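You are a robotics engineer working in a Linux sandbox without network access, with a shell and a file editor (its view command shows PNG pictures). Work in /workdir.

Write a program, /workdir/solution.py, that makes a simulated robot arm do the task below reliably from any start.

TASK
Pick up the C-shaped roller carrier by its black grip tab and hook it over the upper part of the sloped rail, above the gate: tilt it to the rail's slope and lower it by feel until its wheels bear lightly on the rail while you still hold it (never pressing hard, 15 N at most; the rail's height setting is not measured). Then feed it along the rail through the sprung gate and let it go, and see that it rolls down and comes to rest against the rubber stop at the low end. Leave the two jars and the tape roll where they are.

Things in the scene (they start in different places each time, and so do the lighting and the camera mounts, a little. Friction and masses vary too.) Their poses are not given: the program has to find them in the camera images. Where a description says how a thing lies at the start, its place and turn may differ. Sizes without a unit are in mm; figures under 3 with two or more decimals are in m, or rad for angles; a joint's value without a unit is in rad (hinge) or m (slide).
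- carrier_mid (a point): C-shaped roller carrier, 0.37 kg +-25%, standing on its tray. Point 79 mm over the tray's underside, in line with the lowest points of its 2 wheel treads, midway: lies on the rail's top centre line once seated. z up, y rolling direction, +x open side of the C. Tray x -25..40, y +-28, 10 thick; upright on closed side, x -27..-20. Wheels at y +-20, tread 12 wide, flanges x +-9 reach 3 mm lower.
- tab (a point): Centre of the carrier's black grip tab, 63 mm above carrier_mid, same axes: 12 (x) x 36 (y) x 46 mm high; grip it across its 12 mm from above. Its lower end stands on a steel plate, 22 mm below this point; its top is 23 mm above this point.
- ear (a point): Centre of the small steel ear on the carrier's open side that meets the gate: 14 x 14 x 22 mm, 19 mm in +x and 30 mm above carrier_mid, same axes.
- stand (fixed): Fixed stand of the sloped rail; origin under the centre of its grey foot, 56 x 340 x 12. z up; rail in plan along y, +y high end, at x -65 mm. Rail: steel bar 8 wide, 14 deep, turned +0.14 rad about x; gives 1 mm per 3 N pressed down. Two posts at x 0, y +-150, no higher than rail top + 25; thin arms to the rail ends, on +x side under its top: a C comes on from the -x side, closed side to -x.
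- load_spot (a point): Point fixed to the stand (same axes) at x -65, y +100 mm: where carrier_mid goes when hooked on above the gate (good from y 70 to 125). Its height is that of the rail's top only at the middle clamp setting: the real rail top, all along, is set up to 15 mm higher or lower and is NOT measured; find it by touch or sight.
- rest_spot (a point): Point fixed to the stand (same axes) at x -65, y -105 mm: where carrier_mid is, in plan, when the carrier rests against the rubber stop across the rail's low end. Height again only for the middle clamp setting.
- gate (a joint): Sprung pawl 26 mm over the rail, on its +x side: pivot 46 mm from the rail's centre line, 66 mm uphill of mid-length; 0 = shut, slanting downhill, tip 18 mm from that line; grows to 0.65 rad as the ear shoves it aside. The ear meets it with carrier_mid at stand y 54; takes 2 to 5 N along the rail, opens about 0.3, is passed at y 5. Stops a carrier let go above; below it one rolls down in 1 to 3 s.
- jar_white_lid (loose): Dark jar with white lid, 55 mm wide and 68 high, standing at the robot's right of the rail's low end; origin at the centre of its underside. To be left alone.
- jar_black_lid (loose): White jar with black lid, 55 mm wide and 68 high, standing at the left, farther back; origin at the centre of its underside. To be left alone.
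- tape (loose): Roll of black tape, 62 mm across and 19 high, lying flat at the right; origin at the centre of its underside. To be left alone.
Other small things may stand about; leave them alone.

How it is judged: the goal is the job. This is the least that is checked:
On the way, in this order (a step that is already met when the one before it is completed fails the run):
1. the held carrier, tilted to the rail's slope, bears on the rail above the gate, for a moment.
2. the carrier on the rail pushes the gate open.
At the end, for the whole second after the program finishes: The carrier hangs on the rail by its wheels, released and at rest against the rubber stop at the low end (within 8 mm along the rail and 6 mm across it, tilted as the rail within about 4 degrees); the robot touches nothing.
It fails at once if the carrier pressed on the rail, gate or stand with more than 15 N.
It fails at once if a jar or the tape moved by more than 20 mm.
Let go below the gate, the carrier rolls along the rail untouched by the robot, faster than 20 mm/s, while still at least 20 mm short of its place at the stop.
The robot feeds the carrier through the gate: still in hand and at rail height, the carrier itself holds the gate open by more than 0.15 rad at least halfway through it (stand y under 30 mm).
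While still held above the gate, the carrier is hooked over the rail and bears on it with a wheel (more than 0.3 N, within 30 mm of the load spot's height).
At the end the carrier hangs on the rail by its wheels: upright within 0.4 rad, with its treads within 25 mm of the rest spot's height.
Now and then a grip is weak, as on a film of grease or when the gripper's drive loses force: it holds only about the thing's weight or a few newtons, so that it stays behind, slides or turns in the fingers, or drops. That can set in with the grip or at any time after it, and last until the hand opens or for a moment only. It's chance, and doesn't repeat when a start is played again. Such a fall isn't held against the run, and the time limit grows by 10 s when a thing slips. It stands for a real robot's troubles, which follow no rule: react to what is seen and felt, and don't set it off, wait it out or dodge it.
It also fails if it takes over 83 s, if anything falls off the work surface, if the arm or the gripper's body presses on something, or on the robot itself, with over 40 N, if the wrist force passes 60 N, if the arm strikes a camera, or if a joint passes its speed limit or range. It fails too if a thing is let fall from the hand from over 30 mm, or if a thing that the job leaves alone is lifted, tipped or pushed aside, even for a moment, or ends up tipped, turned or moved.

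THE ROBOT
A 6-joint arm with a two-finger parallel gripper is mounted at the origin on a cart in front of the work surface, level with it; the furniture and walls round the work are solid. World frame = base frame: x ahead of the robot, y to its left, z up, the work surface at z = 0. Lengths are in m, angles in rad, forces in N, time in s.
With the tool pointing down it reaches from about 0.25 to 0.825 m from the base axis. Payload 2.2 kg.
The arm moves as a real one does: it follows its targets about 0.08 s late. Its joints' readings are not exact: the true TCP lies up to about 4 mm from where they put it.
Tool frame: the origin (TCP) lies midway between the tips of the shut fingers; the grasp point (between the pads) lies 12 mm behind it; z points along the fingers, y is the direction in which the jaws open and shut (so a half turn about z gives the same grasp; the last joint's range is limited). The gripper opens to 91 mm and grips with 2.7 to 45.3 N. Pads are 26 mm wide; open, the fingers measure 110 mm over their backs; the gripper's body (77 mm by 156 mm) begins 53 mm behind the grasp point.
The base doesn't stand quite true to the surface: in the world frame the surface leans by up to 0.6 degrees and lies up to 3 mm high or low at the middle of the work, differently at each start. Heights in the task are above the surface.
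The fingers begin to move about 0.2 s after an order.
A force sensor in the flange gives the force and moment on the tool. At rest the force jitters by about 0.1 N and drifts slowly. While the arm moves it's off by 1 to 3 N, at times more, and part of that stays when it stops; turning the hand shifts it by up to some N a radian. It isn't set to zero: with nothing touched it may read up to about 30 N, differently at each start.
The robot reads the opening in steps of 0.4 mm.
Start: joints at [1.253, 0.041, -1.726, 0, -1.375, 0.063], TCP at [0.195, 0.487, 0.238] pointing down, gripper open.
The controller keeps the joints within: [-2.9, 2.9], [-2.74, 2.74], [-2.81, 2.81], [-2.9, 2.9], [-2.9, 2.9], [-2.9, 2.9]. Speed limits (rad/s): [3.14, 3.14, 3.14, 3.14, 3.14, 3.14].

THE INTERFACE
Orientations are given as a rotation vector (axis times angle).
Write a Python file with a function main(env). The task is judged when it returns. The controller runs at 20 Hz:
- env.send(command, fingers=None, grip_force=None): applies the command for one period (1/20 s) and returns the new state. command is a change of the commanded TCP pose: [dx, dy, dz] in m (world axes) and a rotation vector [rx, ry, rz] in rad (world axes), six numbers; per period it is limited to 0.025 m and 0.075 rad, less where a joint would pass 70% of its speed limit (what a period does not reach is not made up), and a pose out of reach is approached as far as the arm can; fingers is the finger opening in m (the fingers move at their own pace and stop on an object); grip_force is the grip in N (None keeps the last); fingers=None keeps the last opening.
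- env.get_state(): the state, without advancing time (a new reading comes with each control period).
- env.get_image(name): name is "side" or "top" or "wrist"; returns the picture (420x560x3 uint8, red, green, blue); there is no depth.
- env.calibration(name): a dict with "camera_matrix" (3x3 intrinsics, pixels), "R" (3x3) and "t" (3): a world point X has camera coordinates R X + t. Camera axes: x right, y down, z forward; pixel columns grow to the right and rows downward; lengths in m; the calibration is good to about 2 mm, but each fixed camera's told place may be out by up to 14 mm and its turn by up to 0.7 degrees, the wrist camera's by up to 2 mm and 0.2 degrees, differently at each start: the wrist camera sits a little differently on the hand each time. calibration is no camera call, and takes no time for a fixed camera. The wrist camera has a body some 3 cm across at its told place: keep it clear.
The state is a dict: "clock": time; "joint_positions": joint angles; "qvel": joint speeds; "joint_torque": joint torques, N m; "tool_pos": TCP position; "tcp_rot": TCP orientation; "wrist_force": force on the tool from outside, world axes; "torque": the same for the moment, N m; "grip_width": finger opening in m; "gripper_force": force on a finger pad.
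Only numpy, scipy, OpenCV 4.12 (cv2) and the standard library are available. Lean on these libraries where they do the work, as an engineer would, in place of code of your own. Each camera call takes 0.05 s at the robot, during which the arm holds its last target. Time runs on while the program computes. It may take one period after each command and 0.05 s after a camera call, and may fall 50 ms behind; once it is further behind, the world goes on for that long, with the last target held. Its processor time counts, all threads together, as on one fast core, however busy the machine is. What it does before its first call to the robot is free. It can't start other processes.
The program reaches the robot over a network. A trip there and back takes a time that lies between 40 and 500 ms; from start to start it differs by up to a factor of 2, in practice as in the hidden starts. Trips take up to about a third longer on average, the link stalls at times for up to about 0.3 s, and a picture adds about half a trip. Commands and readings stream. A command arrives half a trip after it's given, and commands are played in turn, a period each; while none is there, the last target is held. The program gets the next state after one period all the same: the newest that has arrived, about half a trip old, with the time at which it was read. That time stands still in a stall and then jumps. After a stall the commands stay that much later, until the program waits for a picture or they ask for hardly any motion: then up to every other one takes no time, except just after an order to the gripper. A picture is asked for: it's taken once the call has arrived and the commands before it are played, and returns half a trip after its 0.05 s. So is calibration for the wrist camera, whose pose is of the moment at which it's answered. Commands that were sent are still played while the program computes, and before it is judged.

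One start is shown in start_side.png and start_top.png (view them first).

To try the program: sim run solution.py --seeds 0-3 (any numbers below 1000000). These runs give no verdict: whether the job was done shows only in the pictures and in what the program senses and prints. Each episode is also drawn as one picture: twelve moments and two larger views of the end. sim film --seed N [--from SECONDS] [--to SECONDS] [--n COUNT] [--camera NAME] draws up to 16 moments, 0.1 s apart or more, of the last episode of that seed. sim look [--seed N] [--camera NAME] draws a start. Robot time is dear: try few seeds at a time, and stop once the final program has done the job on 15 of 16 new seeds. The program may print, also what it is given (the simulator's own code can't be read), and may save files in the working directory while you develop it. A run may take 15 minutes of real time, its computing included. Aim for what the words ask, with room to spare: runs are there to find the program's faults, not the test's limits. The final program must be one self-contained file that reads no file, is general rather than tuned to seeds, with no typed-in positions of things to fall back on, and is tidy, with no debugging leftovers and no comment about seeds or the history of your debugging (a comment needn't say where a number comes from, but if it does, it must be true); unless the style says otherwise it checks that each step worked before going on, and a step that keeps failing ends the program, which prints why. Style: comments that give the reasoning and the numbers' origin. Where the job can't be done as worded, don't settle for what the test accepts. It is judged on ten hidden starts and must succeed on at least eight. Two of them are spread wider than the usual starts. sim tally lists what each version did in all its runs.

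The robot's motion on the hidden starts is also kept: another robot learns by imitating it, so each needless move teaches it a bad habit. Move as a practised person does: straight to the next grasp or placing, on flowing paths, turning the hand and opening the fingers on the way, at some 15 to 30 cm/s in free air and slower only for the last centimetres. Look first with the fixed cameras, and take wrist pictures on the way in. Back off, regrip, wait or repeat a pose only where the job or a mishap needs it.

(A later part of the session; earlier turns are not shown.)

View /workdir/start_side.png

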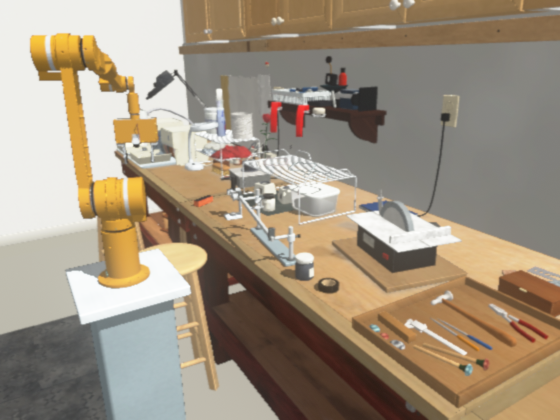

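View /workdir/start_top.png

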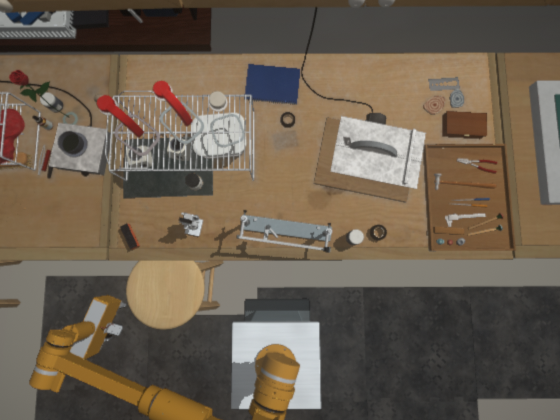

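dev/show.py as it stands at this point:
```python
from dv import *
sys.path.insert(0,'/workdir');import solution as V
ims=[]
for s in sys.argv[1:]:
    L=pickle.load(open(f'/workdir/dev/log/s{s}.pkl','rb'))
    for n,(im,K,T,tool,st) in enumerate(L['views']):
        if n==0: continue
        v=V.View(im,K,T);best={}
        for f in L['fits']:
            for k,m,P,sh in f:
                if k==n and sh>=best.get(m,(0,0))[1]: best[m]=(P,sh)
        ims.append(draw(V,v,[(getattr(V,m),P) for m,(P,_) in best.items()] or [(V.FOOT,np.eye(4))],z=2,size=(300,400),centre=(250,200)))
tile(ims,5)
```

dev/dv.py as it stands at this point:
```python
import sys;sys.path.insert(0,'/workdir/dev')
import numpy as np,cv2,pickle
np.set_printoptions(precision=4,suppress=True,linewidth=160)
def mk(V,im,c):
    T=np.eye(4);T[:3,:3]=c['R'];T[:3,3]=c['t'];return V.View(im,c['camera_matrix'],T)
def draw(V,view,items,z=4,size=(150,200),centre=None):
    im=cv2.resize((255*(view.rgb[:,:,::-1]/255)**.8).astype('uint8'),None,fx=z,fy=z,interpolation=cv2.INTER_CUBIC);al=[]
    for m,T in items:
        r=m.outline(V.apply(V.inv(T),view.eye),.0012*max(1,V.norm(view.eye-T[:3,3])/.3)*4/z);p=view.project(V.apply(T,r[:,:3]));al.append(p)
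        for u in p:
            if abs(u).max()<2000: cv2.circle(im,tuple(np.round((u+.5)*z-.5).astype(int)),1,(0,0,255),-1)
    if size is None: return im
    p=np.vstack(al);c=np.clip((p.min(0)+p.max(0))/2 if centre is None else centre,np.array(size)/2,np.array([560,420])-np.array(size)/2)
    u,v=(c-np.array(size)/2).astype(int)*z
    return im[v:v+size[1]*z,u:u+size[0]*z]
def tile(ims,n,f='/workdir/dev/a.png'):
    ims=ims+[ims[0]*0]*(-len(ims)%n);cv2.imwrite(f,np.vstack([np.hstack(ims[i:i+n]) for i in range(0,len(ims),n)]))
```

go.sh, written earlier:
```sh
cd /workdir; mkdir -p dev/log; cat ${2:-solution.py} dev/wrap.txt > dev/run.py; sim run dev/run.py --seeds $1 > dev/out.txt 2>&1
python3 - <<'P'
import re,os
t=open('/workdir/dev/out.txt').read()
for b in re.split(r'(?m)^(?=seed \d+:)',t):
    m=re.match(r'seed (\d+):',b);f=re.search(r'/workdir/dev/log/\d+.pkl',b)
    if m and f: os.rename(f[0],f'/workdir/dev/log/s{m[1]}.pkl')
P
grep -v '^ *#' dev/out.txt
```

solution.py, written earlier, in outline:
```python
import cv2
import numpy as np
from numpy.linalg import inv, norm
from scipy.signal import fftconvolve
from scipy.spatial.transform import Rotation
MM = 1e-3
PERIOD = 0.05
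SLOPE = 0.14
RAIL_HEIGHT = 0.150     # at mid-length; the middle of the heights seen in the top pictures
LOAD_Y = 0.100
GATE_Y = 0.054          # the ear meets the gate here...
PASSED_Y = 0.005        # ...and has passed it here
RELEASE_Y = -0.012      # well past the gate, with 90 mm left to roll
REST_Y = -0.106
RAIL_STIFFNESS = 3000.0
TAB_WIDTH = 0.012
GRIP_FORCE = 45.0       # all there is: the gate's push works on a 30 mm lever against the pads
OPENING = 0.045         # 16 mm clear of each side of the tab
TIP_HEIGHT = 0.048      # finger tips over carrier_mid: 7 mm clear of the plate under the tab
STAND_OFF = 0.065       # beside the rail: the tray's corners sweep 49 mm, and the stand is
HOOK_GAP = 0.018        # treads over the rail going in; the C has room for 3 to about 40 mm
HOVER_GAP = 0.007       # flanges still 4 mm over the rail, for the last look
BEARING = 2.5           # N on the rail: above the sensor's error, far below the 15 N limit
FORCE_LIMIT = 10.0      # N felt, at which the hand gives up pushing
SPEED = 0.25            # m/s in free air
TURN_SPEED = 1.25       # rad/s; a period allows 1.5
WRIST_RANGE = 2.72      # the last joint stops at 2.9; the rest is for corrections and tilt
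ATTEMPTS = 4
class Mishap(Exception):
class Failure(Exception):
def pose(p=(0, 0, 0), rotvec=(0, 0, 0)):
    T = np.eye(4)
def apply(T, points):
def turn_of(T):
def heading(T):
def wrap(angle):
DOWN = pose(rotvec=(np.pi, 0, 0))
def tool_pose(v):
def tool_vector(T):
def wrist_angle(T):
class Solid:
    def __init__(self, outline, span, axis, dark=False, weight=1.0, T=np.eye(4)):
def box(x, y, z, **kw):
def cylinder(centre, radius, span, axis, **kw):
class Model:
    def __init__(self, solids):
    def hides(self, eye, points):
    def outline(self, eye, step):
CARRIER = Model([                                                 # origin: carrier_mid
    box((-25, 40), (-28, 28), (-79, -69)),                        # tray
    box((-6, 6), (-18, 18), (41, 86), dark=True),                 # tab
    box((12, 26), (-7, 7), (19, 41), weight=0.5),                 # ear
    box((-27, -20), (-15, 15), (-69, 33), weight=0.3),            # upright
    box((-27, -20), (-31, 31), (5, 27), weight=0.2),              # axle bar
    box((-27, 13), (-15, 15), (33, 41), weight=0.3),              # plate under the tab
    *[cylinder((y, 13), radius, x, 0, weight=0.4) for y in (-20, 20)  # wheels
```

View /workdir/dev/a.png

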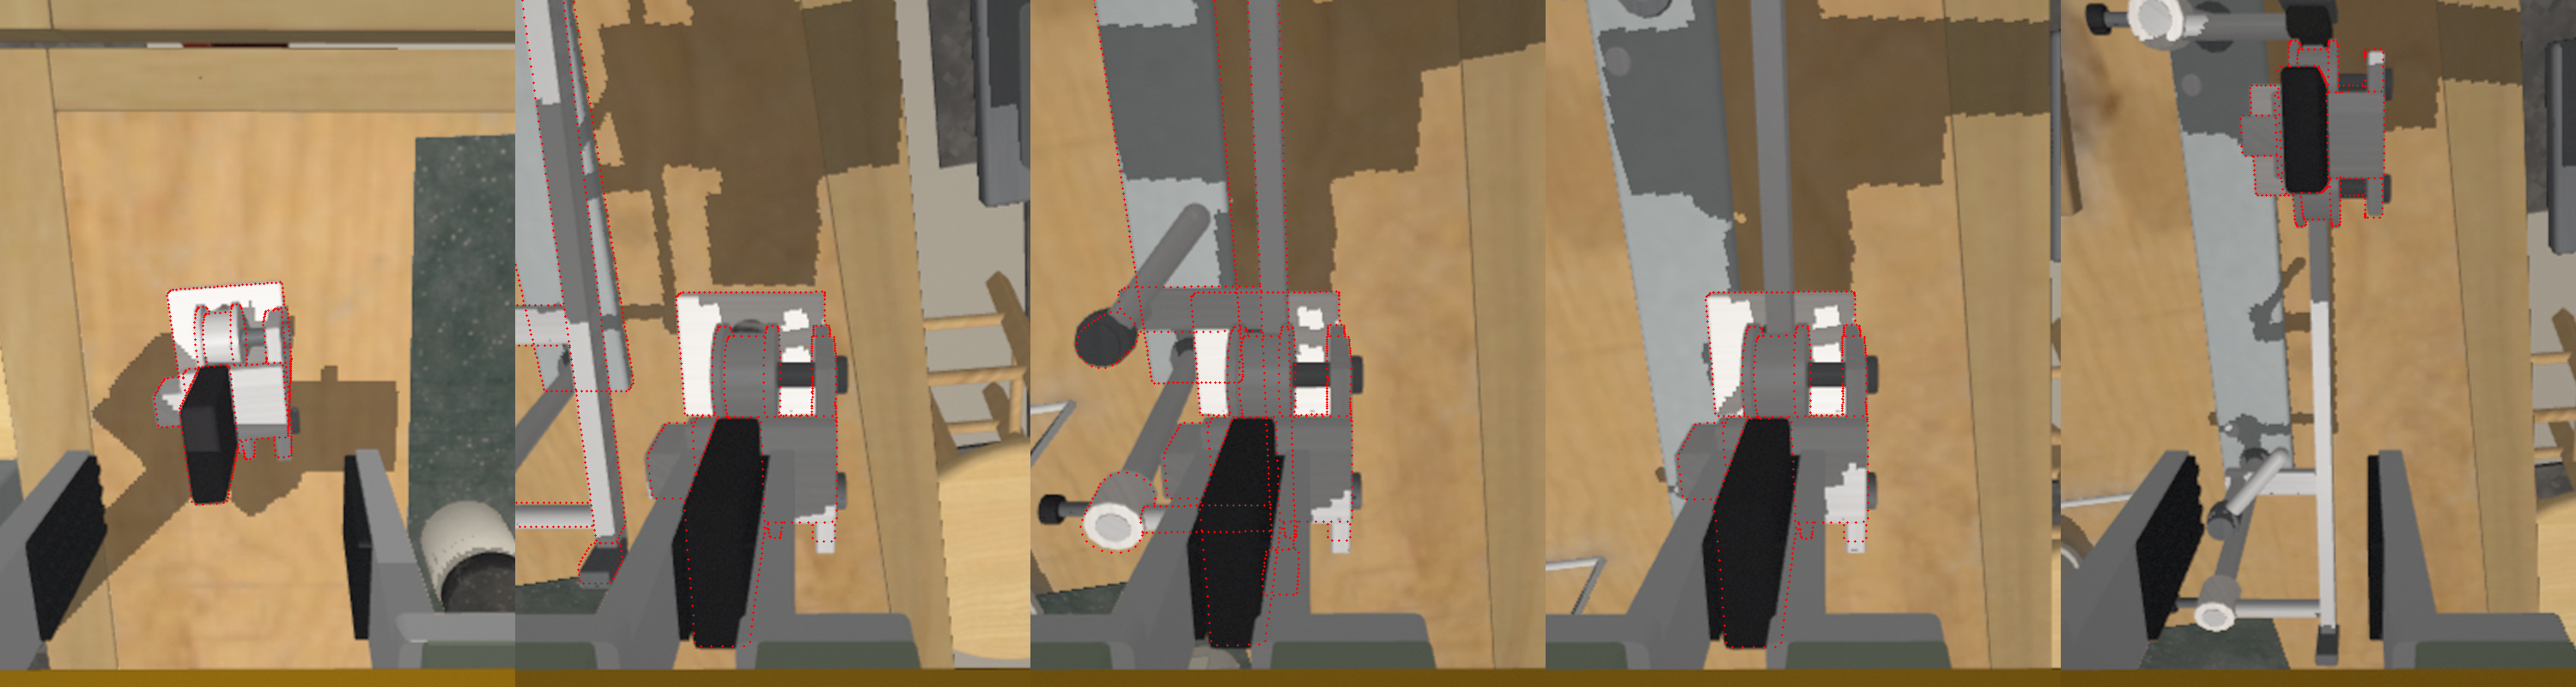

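```bash
cd /workdir; bash dev/go.sh 1-5; cd dev; python3 show.py 1 2 4
```

View /workdir/dev/a.png

```text
seed 1: ran (15.28 s, 0.62 s of it while the program computed)
  peaks (forces smoothed over 0.04 s; joint_speed as a share of its limit): {'wrist_N': 4.58, 'joint_speed': 0.54}
  printed:
      0.0 s  side 1
      2.6 s  carrier at [0.515 0.328 0.073], fit 0.78
      7.2 s  in hand: fit 0.72, moved [-1.2 -0.9  1.1] mm [ 0.006 -0.002  0.004]
      7.2 s  rail 144.4 mm high, fit 0.80
      8.8 s  in hand: fit 0.64, moved [-0.3 -1.  -2.7] mm [ 0.004 -0.006 -0.002]
      8.8 s  rail 138.9 mm high, fit 0.70; carrier at [  0.1 100.    8.9] [ 0.008 -0.017  0.001]
    stopped: the wheels don't find the rail
    /workdir/dev/log/226156502.pkl
seed 2: ran (22.41 s, 0.88 s of it while the program computed)
  peaks (forces smoothed over 0.04 s; joint_speed as a share of its limit): {'wrist_N': 5.0, 'joint_speed': 0.36}
  printed:
      0.0 s  side -1
      2.5 s  carrier at [0.525 0.369 0.074], fit 0.80
      8.4 s  in hand: fit 0.72, moved [-0.3 -0.   0.4] mm [-0.01   0.     0.004]
      8.4 s  rail 146.0 mm high, fit 0.72
     10.2 s  in hand: fit 0.63, moved [-0.  -0.3  0.4] mm [-0.002 -0.001 -0.002]
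     10.2 s  rail 149.6 mm high, fit 0.81; carrier at [  1.1 100.1   7.4] [-0.011  0.006 -0.007]
     13.6 s  touch at [  0.2 100.6  -1.6] cmd -3.0 [-0.5  0.1  2.1]
     17.9 s  in hand: fit 0.61, moved [-0.1  0.5 -0.9] mm [0.003 0.001 0.007]
     17.9 s  fed to [ -0.4 -11.3  -2.4]
     20.9 s  end: fit 0.64 [  -1.6 -106.6   -2.1] [-0.     0.002 -0.001]
    /workdir/dev/log/226164726.pkl
seed 3: ran (21.84 s, 0.67 s of it while the program computed)
  peaks (forces smoothed over 0.04 s; joint_speed as a share of its limit): {'wrist_N': 5.67, 'joint_speed': 0.36}
  printed:
      0.0 s  side -1
      2.4 s  carrier at [0.501 0.411 0.072], fit 0.75
      8.1 s  in hand: fit 0.70, moved [-0.1  0.1  1.9] mm [-0.002  0.001  0.004]
      8.1 s  rail 128.8 mm high, fit 0.78
      9.9 s  in hand: fit 0.56, moved [ 0.  -0.1  0.2] mm [-0.001 -0.002  0.001]
      9.9 s  rail 132.4 mm high, fit 0.78; carrier at [ 0.1 99.6 10.8] [-0.01   0.012 -0.003]
     13.2 s  touch at [  0.3 100.6  -0.5] cmd -2.0 [-0.7  0.4  2.2]
     17.5 s  in hand: fit 0.57, moved [ 0.1 -0.4  1. ] mm [ 0.002 -0.004 -0.003]
     17.5 s  fed to [  0.6 -12.1   0.3]
     20.5 s  end: fit 0.75 [  -0.8 -106.2   -2. ] [ 0.     0.008 -0.   ]
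    /workdir/dev/log/226164267.pkl
seed 4: ran (14.24 s, 0.53 s of it while the program computed)
  peaks (forces smoothed over 0.04 s; joint_speed as a share of its limit): {'wrist_N': 7.74, 'joint_speed': 0.23}
  printed:
      0.0 s  side 1
      2.2 s  carrier at [0.492 0.484 0.072], fit 0.78
      6.7 s  in hand: fit 0.73, moved [-0.4 -0.1 -1.1] mm [ 0.003 -0.003  0.005]
      6.7 s  rail 148.2 mm high, fit 0.79
      8.5 s  in hand: fit 0.70, moved [-0.1  0.1  0.1] mm [-0.001  0.001  0.   ]
      8.5 s  rail 149.1 mm high, fit 0.70; carrier at [  0.3 100.3   7.5] [0.006 0.001 0.001]
    stopped: the wheels don't find the rail
    /workdir/dev/log/226158016.pkl
seed 5: ran (14.79 s, 0.48 s of it while the program computed)
  peaks (forces smoothed over 0.04 s; joint_speed as a share of its limit): {'wrist_N': 4.62, 'joint_speed': 0.35}
  printed:
      0.0 s  side 1
      2.9 s  carrier at [0.583 0.217 0.074], fit 0.79
      6.9 s  in hand: fit 0.74, moved [ 0.1 -1.1 -2.1] mm [ 0.009 -0.006  0.004]
      6.9 s  rail 135.8 mm high, fit 0.80
      8.5 s  in hand: fit 0.70, moved [-0.3 -0.2 -0.8] mm [ 0.002 -0.002 -0.   ]
      8.5 s  rail 134.5 mm high, fit 0.77; carrier at [ -0.5 100.   10.1] [ 0.005 -0.003  0.004]
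    stopped: the wheels don't find the rail
    /workdir/dev/log/226181603.pkl
seed 1 drawn, picture: /workdir/pics/film_8_1.png
seed 2 drawn, picture: /workdir/pics/film_8_2.png
seed 3 drawn, picture: /workdir/pics/film_8_3.png
seed 4 drawn, picture: /workdir/pics/film_8_4.png
seed 5 drawn, picture: /workdir/pics/film_8_5.png
5 run
```

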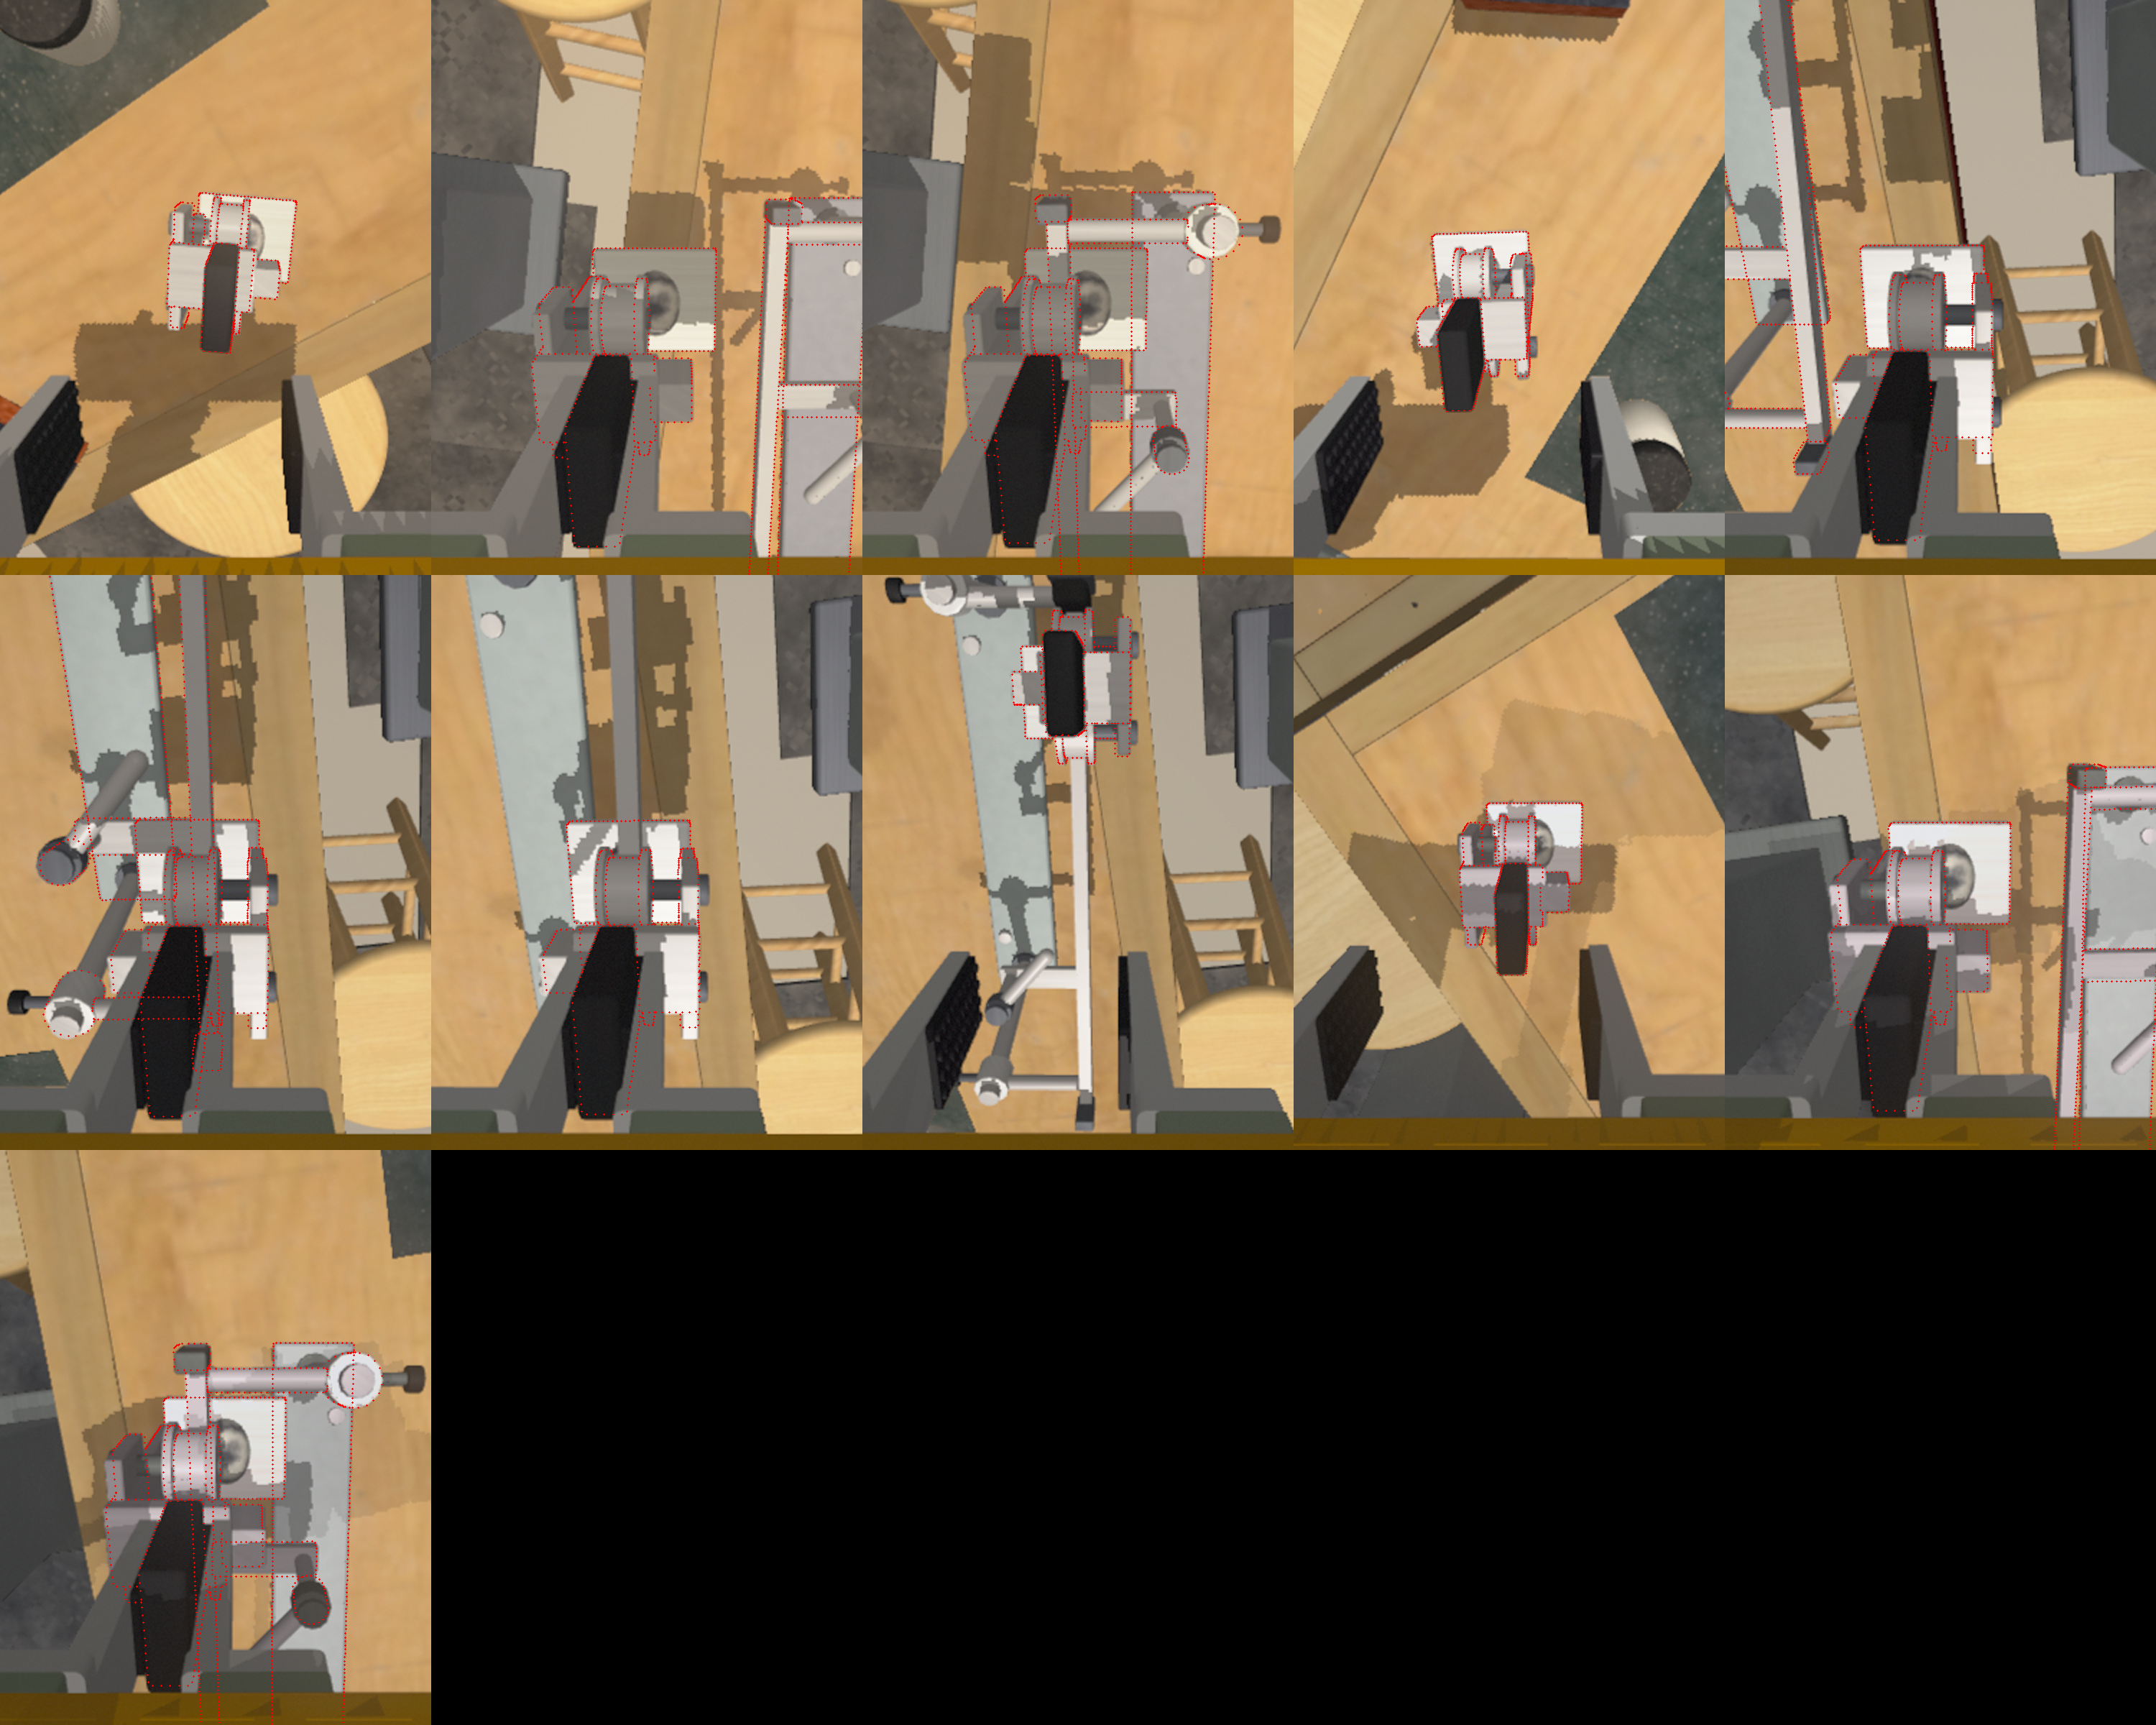

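```bash
cd /workdir/dev; cat > tr.py <<'E'
from dv import *
L=pickle.load(open(f'/workdir/dev/log/s{sys.argv[1]}.pkl','rb'))
a,b,k=float(sys.argv[2]),float(sys.argv[3]),int(sys.argv[4])
p=L['states'][0][2]['tool_pos'].copy()
for i,(c,f,s) in enumerate(L['states']):
    p=p+c[:3]
    if a<=s['clock']<=b and i%k==0: print('%.2f'%s['clock'],np.round(p*1e3,1),np.round(s['tool_pos']*1e3,1),np.round(s['wrist_force'],1),np.round(s['torque'],2),'%.1f %.1f'%(s['grip_width']*1e3,s['gripper_force']))
E
for s in 1 4 5; do python3 tr.py $s 7.5 16 6; echo; done
cat > lens.py <<'E'
from dv import *
sys.path.insert(0,'/workdir');import solution as V
from solution import *
class V2(View):
    k=np.zeros(4)
    def project(s,p):
        q=apply(s.T,p);x=q[...,:2]/np.maximum(q[...,2:],1e-3);r2=(x*x).sum(-1,keepdims=True)
        return x*(1+s.k[0]+s.k[1]*r2)*s.K[0,0]+s.K[:2,2]+s.k[2:]
import copy
for sd in sys.argv[1:]:
    L=pickle.load(open(f'/workdir/dev/log/s{sd}.pkl','rb'));print('seed',sd,L['views'][1][1].ravel()[[0,2,5]])
    vs=[V2(im,K,T,[(hand_model(st['grip_width']),tool)] if tool is not None else []) for im,K,T,tool,st in L['views']]
    best={}
    for f in L['fits']:
        for k,m,P,sh in f:
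            if sh>=best.get((k,m),(0,0))[1]: best[k,m]=(P,sh)
    S=best[3,'FOOT'][0];h=(inv(S)@best[3,'RAIL'][0])[2,3]
    def scene(q):
        out=[]
        for j,n in enumerate((2,3)):
            v=copy.copy(vs[n]);v.k=q[:4];s=S@pose(q[5+12*j:8+12*j],q[8+12*j:11+12*j]);r=rail_of(s,h+q[4]);c=best[n,'CARRIER'][0]@pose(q[11+12*j:14+12*j],q[14+12*j:17+12*j])
            out+=[(v,RAIL,r,[(CARRIER,c)]),(v,FOOT,s,[(CARRIER,c),(RAIL,r)]),(v,CARRIER,c,[(RAIL,r)])]
        return out
    for sg in ([1e-6]*4,[1e-6,.1,1e-6,1e-6],[.03,.1,5,5]):
        q,sh=fit(scene,sg+[.01]+([.005]*3+[.01]*3)*4,(3,2,2,2))
        print(q[:4],'h %.1f'%((h+q[4])*1e3),np.round(sh,2),'stand',np.round(q[5:8]*1e3,1),np.round(q[17:20]*1e3,1),q[8:11],q[20:23],'car',np.round(q[11:14]*1e3,1))
E
python3 lens.py 0 1 2 3 4 5
```

```text
7.51 [405.2  51.7 229.4] [403.   52.1 230.6] [  3.2 -15.5 -11.3] [-0.41  0.01 -0.1 ] 11.9 44.9
7.81 [435.6  55.  221. ] [420.6  53.6 227.5] [  3.3 -15.1 -10.7] [-0.39  0.01 -0.1 ] 11.9 44.9
8.11 [461.2  58.8 216.1] [453.2  56.8 219.6] [  4.  -15.4 -11. ] [-0.39 -0.05 -0.1 ] 11.9 44.9
8.41 [466.7  60.4 209.5] [466.1  60.3 212.5] [  3.8 -15.1 -11.2] [-0.38 -0.01 -0.1 ] 11.9 44.9
8.70 [466.9  60.5 208.9] [467.7  61.1 210.8] [  3.4 -15.3 -10.9] [-0.37 -0.01 -0.1 ] 11.9 44.9
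9.29 [467.7  61.5 207.1] [467.6  61.1 209.1] [  3.6 -14.6 -10.8] [-0.37 -0.01 -0.09] 11.9 44.9
9.59 [468.3  62.1 205.9] [468.2  62.5 205.2] [  4.  -15.1 -10.9] [-0.36 -0.03 -0.1 ] 11.9 44.9
9.89 [468.3  62.2 205.6] [468.4  62.6 206.2] [  3.9 -15.4 -11. ] [-0.37 -0.03 -0.1 ] 11.9 44.9
10.18 [468.2  62.3 204.7] [468.4  62.6 206.2] [  3.7 -15.2 -11. ] [-0.36 -0.03 -0.1 ] 11.9 44.9
10.49 [468.2  62.4 204.1] [468.5  62.6 206.2] [  3.6 -15.4 -11.2] [-0.36 -0.03 -0.1 ] 11.9 44.9
10.79 [468.2  62.4 204.1] [468.9  62.6 206. ] [  3.9 -15.5 -11. ] [-0.36 -0.04 -0.1 ] 11.9 44.9
11.09 [468.2  62.4 203.5] [469.4  63.  205.7] [  4.  -15.4 -11.2] [-0.37 -0.03 -0.11] 11.9 44.9
11.39 [468.2  62.4 203.5] [469.4  63.  205.5] [  4.4 -15.4 -11.1] [-0.36 -0.05 -0.11] 11.9 44.9
11.68 [468.2  62.6 202.6] [468.5  62.9 204. ] [  4.1 -15.8 -11.4] [-0.36 -0.05 -0.11] 11.9 44.9
11.98 [468.1  62.7 201.7] [468.3  62.9 202.8] [  4.2 -15.8 -11.3] [-0.37 -0.03 -0.11] 11.9 44.9
12.28 [468.1  62.8 200.8] [468.3  62.9 202. ] [  4.  -15.5 -11. ] [-0.36 -0.03 -0.11] 11.9 44.9
12.59 [468.1  62.9 199.9] [468.3  63.  201.1] [  4.  -15.  -10.6] [-0.36 -0.03 -0.1 ] 11.9 44.9
12.89 [468.1  63.  199. ] [468.2  63.3 200.2] [  4.  -15.3 -10.9] [-0.36 -0.03 -0.1 ] 11.9 44.9
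13.18 [468.   63.1 198.1] [468.2  63.3 199.3] [  3.8 -15.4 -10.8] [-0.36 -0.03 -0.1 ] 11.9 44.9
13.49 [468.   63.2 197.2] [468.2  63.4 198.4] [  4.  -15.2 -10.7] [-0.36 -0.03 -0.1 ] 11.9 44.9
13.79 [468.   63.4 196.3] [468.2  63.5 197.5] [  4.3 -15.1 -11.3] [-0.36 -0.03 -0.11] 11.9 44.9

7.73 [485.6 120.8 221.2] [474.4 122.7 222. ] [-19.7  -2.3 -10.6] [-0.27  0.63 -0.14] 11.9 46.9
8.03 [491.3 120.9 214.5] [490.  121.2 217.1] [-19.8  -1.7 -10.9] [-0.27  0.68 -0.13] 11.9 46.9
8.33 [491.5 121.  214. ] [491.7 121.4 215.2] [-19.8  -1.5 -10.5] [-0.25  0.68 -0.13] 11.9 46.9
8.94 [491.4 121.6 212.4] [492.3 121.2 215. ] [-20.   -2.1 -11. ] [-0.27  0.71 -0.13] 11.9 46.9
9.24 [491.4 121.9 211.7] [493.6 121.1 214.4] [-19.7  -2.  -10.4] [-0.26  0.69 -0.14] 11.9 46.9
9.54 [491.4 121.9 211.7] [492.7 122.3 213.7] [-20.1  -2.3 -10.2] [-0.26  0.69 -0.14] 11.9 46.9
9.84 [491.4 122.  210.8] [491.8 122.4 212.2] [-19.3  -2.4 -10.6] [-0.25  0.65 -0.14] 11.9 46.9
10.14 [491.4 122.1 209.9] [491.6 122.5 211.1] [-19.6  -2.1 -10.6] [-0.26  0.68 -0.14] 11.9 46.9
10.44 [491.4 122.2 209. ] [491.6 122.5 210.1] [-20.1  -2.3 -10.4] [-0.26  0.7  -0.14] 11.9 46.9
10.74 [491.5 122.3 208.1] [491.6 122.6 209.3] [-20.1  -2.2 -10.6] [-0.25  0.69 -0.14] 11.9 46.9
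11.04 [491.5 122.5 207.2] [491.6 122.7 208.4] [-20.1  -2.  -10.5] [-0.25  0.69 -0.14] 11.9 46.9
11.34 [491.5 122.6 206.3] [491.7 122.8 207.5] [-20.2  -2.  -10.3] [-0.25  0.69 -0.14] 11.9 46.9
11.64 [491.5 122.7 205.4] [491.7 122.9 206.6] [-19.7  -2.  -10.7] [-0.25  0.68 -0.13] 11.9 46.9
11.94 [491.5 122.8 204.5] [491.7 123.  205.7] [-19.5  -2.2 -10.4] [-0.26  0.68 -0.13] 11.9 46.9
12.24 [491.5 122.9 203.6] [491.7 123.1 204.8] [-19.5  -1.7 -10.7] [-0.25  0.68 -0.13] 11.9 46.9
12.54 [491.5 123.  202.7] [491.7 123.2 203.9] [-19.6  -2.1 -10.6] [-0.25  0.68 -0.14] 11.9 46.9
12.84 [491.5 123.1 201.8] [491.7 123.3 203. ] [-19.7  -2.2 -10.4] [-0.26  0.68 -0.13] 11.9 46.9

7.64 [484.2  47.9 207.7] [468.3  50.1 208. ] [  3.7 -21.5  -7.8] [-1.52 -0.36  0.79] 11.9 45.0
7.94 [499.5  47.8 201.6] [495.7  48.2 205. ] [  4.2 -21.6  -7.2] [-1.53 -0.4   0.77] 11.9 45.0
8.24 [500.9  48.1 198.3] [500.9  48.2 199.6] [  3.4 -21.6  -7.2] [-1.54 -0.33  0.78] 11.9 45.0
8.89 [501.   48.2 197.9] [501.2  48.2 199.4] [  3.6 -21.7  -6.9] [-1.53 -0.33  0.79] 11.9 45.0
9.19 [501.8  49.2 193.8] [502.3  48.  196.7] [  3.9 -21.6  -6.6] [-1.53 -0.35  0.79] 11.9 45.0
9.49 [501.9  49.3 193.4] [502.9  49.4 194.9] [  3.6 -21.9  -6.6] [-1.54 -0.32  0.8 ] 11.9 45.0
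9.79 [501.9  49.3 192.8] [502.8  49.7 194.9] [  3.8 -21.8  -6.8] [-1.54 -0.33  0.8 ] 11.9 45.0
10.09 [501.9  49.3 192.8] [503.3  49.8 194.9] [  3.6 -21.8  -7. ] [-1.54 -0.34  0.8 ] 11.9 45.0
10.39 [501.9  49.4 192.5] [502.3  49.7 193.8] [  3.8 -21.8  -7. ] [-1.54 -0.35  0.8 ] 11.9 45.0
10.69 [501.9  49.5 191.6] [502.1  49.7 192.6] [  3.9 -21.5  -7.1] [-1.53 -0.36  0.79] 11.9 45.0
10.99 [502.   49.6 190.7] [502.1  49.8 191.8] [  3.8 -21.8  -6.8] [-1.54 -0.35  0.78] 11.9 45.0
11.29 [502.   49.7 189.8] [502.1  50.1 191. ] [  3.7 -21.6  -6.9] [-1.53 -0.36  0.79] 11.9 45.0
11.59 [502.   49.9 188.9] [502.1  50.1 190.1] [  3.9 -21.4  -7. ] [-1.5  -0.35  0.79] 11.9 45.0
11.89 [502.  50. 188.] [502.2  50.  189.2] [  3.4 -21.7  -7. ] [-1.53 -0.33  0.79] 11.9 45.0
12.19 [502.   50.1 187.1] [502.2  50.4 188.3] [  3.8 -21.5  -7.1] [-1.52 -0.35  0.78] 11.9 45.0
12.49 [502.   50.2 186.2] [502.2  50.4 187.4] [  3.6 -21.6  -7. ] [-1.52 -0.35  0.79] 11.9 45.0
12.79 [502.   50.4 185.3] [502.2  50.4 186.5] [  3.3 -21.7  -6.9] [-1.53 -0.31  0.79] 11.9 45.0
13.09 [502.   50.5 184.4] [502.2  50.5 185.6] [  3.6 -21.6  -7. ] [-1.54 -0.33  0.79] 11.9 45.0
13.39 [502.1  50.6 183.5] [502.2  50.8 184.7] [  3.6 -22.2  -7.1] [-1.54 -0.35  0.8 ] 11.9 45.0

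seed 0 [362.1764 275.2005 212.2078]
[-0. -0. -0.  0.] h 157.7 [0.75 0.88 0.72 0.75 0.86 0.66] stand [ 0.9  0.7 -1.8] [ 0.2  0.3 -0.9] [ 0.0047 -0.0046  0.0015] [ 0.0019 -0.0017  0.0008] car [-0.  -0.   0.1]
[-0.     -0.0027 -0.      0.    ] h 157.5 [0.75 0.89 0.72 0.75 0.86 0.65] stand [ 0.8  0.5 -1.4] [ 0.2  0.3 -0.7] [ 0.0044 -0.0047  0.0018] [ 0.0015 -0.0016  0.001 ] car [-0.  -0.   0.1]
[-0.0137  0.0041 -1.5584  0.6732] h 157.4 [0.72 0.91 0.72 0.74 0.88 0.65] stand [-0.  -0.8  0.4] [-1.  -1.4  1.8] [ 0.0044 -0.004   0.0006] [0.001  0.0005 0.0009] car [-1.  -1.5  2.9]
seed 1 [362.1764 275.2005 212.2078]
[-0. -0.  0. -0.] h 137.1 [0.74 0.91 0.72 0.54 0.9  0.67] stand [ 0.5  0.1 -0.8] [-0.1 -0.1 -1.7] [-0.0009  0.0006  0.0012] [-0.0004 -0.0016 -0.0007] car [-0.1 -0.2 -0.6]
[-0.     -0.0141  0.     -0.    ] h 137.1 [0.73 0.89 0.72 0.54 0.9  0.66] stand [ 0.6  0.2 -0.3] [-0.1  0.  -1.6] [-0.0003 -0.0002  0.001 ] [ 0.     -0.0015 -0.0006] car [-0.1 -0.2 -0.6]
[-0.0073  0.003   0.5203 -0.2748] h 136.8 [0.73 0.91 0.72 0.52 0.9  0.67] stand [0.2 0.2 1.2] [-0.5  0.2 -0.3] [-0.0002  0.0005  0.0012] [ 0.0003 -0.0014 -0.0005] car [-0.3  0.2  1.1]
seed 2 [362.1764 275.2005 212.2078]
[-0. -0. -0.  0.] h 150.8 [0.56 0.87 0.73 0.72 0.89 0.69] stand [-0.2 -0.8  0.5] [ 0.3  0.8 -0.8] [ 0.0035 -0.0022 -0.    ] [ 0.004  -0.0023  0.0029] car [-0.  -0.1  0.1]
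[-0.     -0.0018 -0.      0.    ] h 150.8 [0.56 0.87 0.73 0.73 0.88 0.69] stand [-0.3 -0.9  0.7] [ 0.3  0.6 -0.5] [ 0.0035 -0.0024  0.0002] [ 0.0037 -0.0023  0.003 ] car [-0.  -0.1  0.1]
[-0.013   0.0054 -1.1668  0.4701] h 151.0 [0.57 0.91 0.72 0.71 0.89 0.68] stand [-0.8 -2.3  2.3] [-0.5 -0.8  1.7] [ 0.0025 -0.0033 -0.0015] [ 0.0041 -0.0014  0.0024] car [-0.8 -1.4  3. ]
seed 3 [362.1764 275.2005 212.2078]
[-0.  0.  0.  0.] h 131.9 [0.7  0.82 0.7  0.7  0.93 0.62] stand [-1.3 -1.2  2.2] [ 0.3  1.  -0.1] [0.0002 0.0052 0.    ] [ 0.0009 -0.0015  0.0013] car [-0.  -0.1  0.2]
[-0.     0.003  0.     0.   ] h 132.1 [0.7  0.82 0.7  0.7  0.93 0.62] stand [-1.3 -1.   1.7] [ 0.3  1.1 -0.4] [ 0.0006  0.0053 -0.0003] [ 0.0013 -0.0015  0.001 ] car [-0.  -0.1  0.1]
[-0.0043  0.0044  0.0201  0.1393] h 132.2 [0.7  0.82 0.69 0.7  0.93 0.63] stand [-1.  -1.4  2.2] [0.3 0.6 0.5] [ 0.0009  0.0038 -0.001 ] [ 0.0017 -0.0022  0.0006] car [-0.  -0.4  0.9]
seed 4 [362.1764 275.2005 212.2078]
[-0. -0.  0. -0.] h 149.7 [0.68 0.88 0.73 0.56 0.85 0.71] stand [ 0.4  0.2 -1. ] [-0.  -0.1 -0.7] [ 0.0018 -0.0017  0.0008] [-0.0013 -0.002  -0.0014] car [-0.  -0.1 -0.3]
[-0.     -0.0153  0.     -0.    ] h 149.7 [0.69 0.88 0.73 0.58 0.85 0.72] stand [ 0.5  0.3 -0.4] [-0.  -0.1 -0.5] [ 0.0019 -0.0026  0.0009] [-0.0012 -0.0019 -0.0014] car [-0.  -0.1 -0.2]
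[-0.0069 -0.0005  0.5753 -0.255 ] h 149.7 [0.67 0.88 0.72 0.56 0.92 0.71] stand [0.2 0.4 0.6] [-0.5  0.1  0.8] [ 0.0026 -0.0024  0.0011] [-0.0006 -0.0014 -0.0019] car [-0.3  0.3  1.5]
seed 5 [362.1764 275.2005 212.2078]
[-0. -0.  0. -0.] h 135.8 [0.72 0.92 0.75 0.66 0.9  0.71] stand [ 1.1  0.1 -2.5] [-0.1  0.1 -0.3] [ 0.0018 -0.0046  0.002 ] [-0.0004  0.0012 -0.0007] car [-0.2 -0.1 -0.3]
[-0.     -0.0319  0.     -0.    ] h 135.3 [0.73 0.92 0.74 0.67 0.87 0.7 ] stand [ 0.9  0.4 -0.8] [-0.1  0.2  0.3] [ 0.0018 -0.005   0.0011] [ 0.0003  0.0015 -0.0005] car [-0.2 -0.  -0.1]
[-0.0072 -0.0139  0.7372 -0.492 ] h 136.2 [0.74 0.92 0.75 0.66 0.9  0.73] stand [ 0.6  0.2 -0.3] [-0.8  0.1  2.3] [ 0.0022 -0.0058  0.0012] [ 0.0002  0.0041 -0.0007] car [-0.6  0.2  1.4]
```

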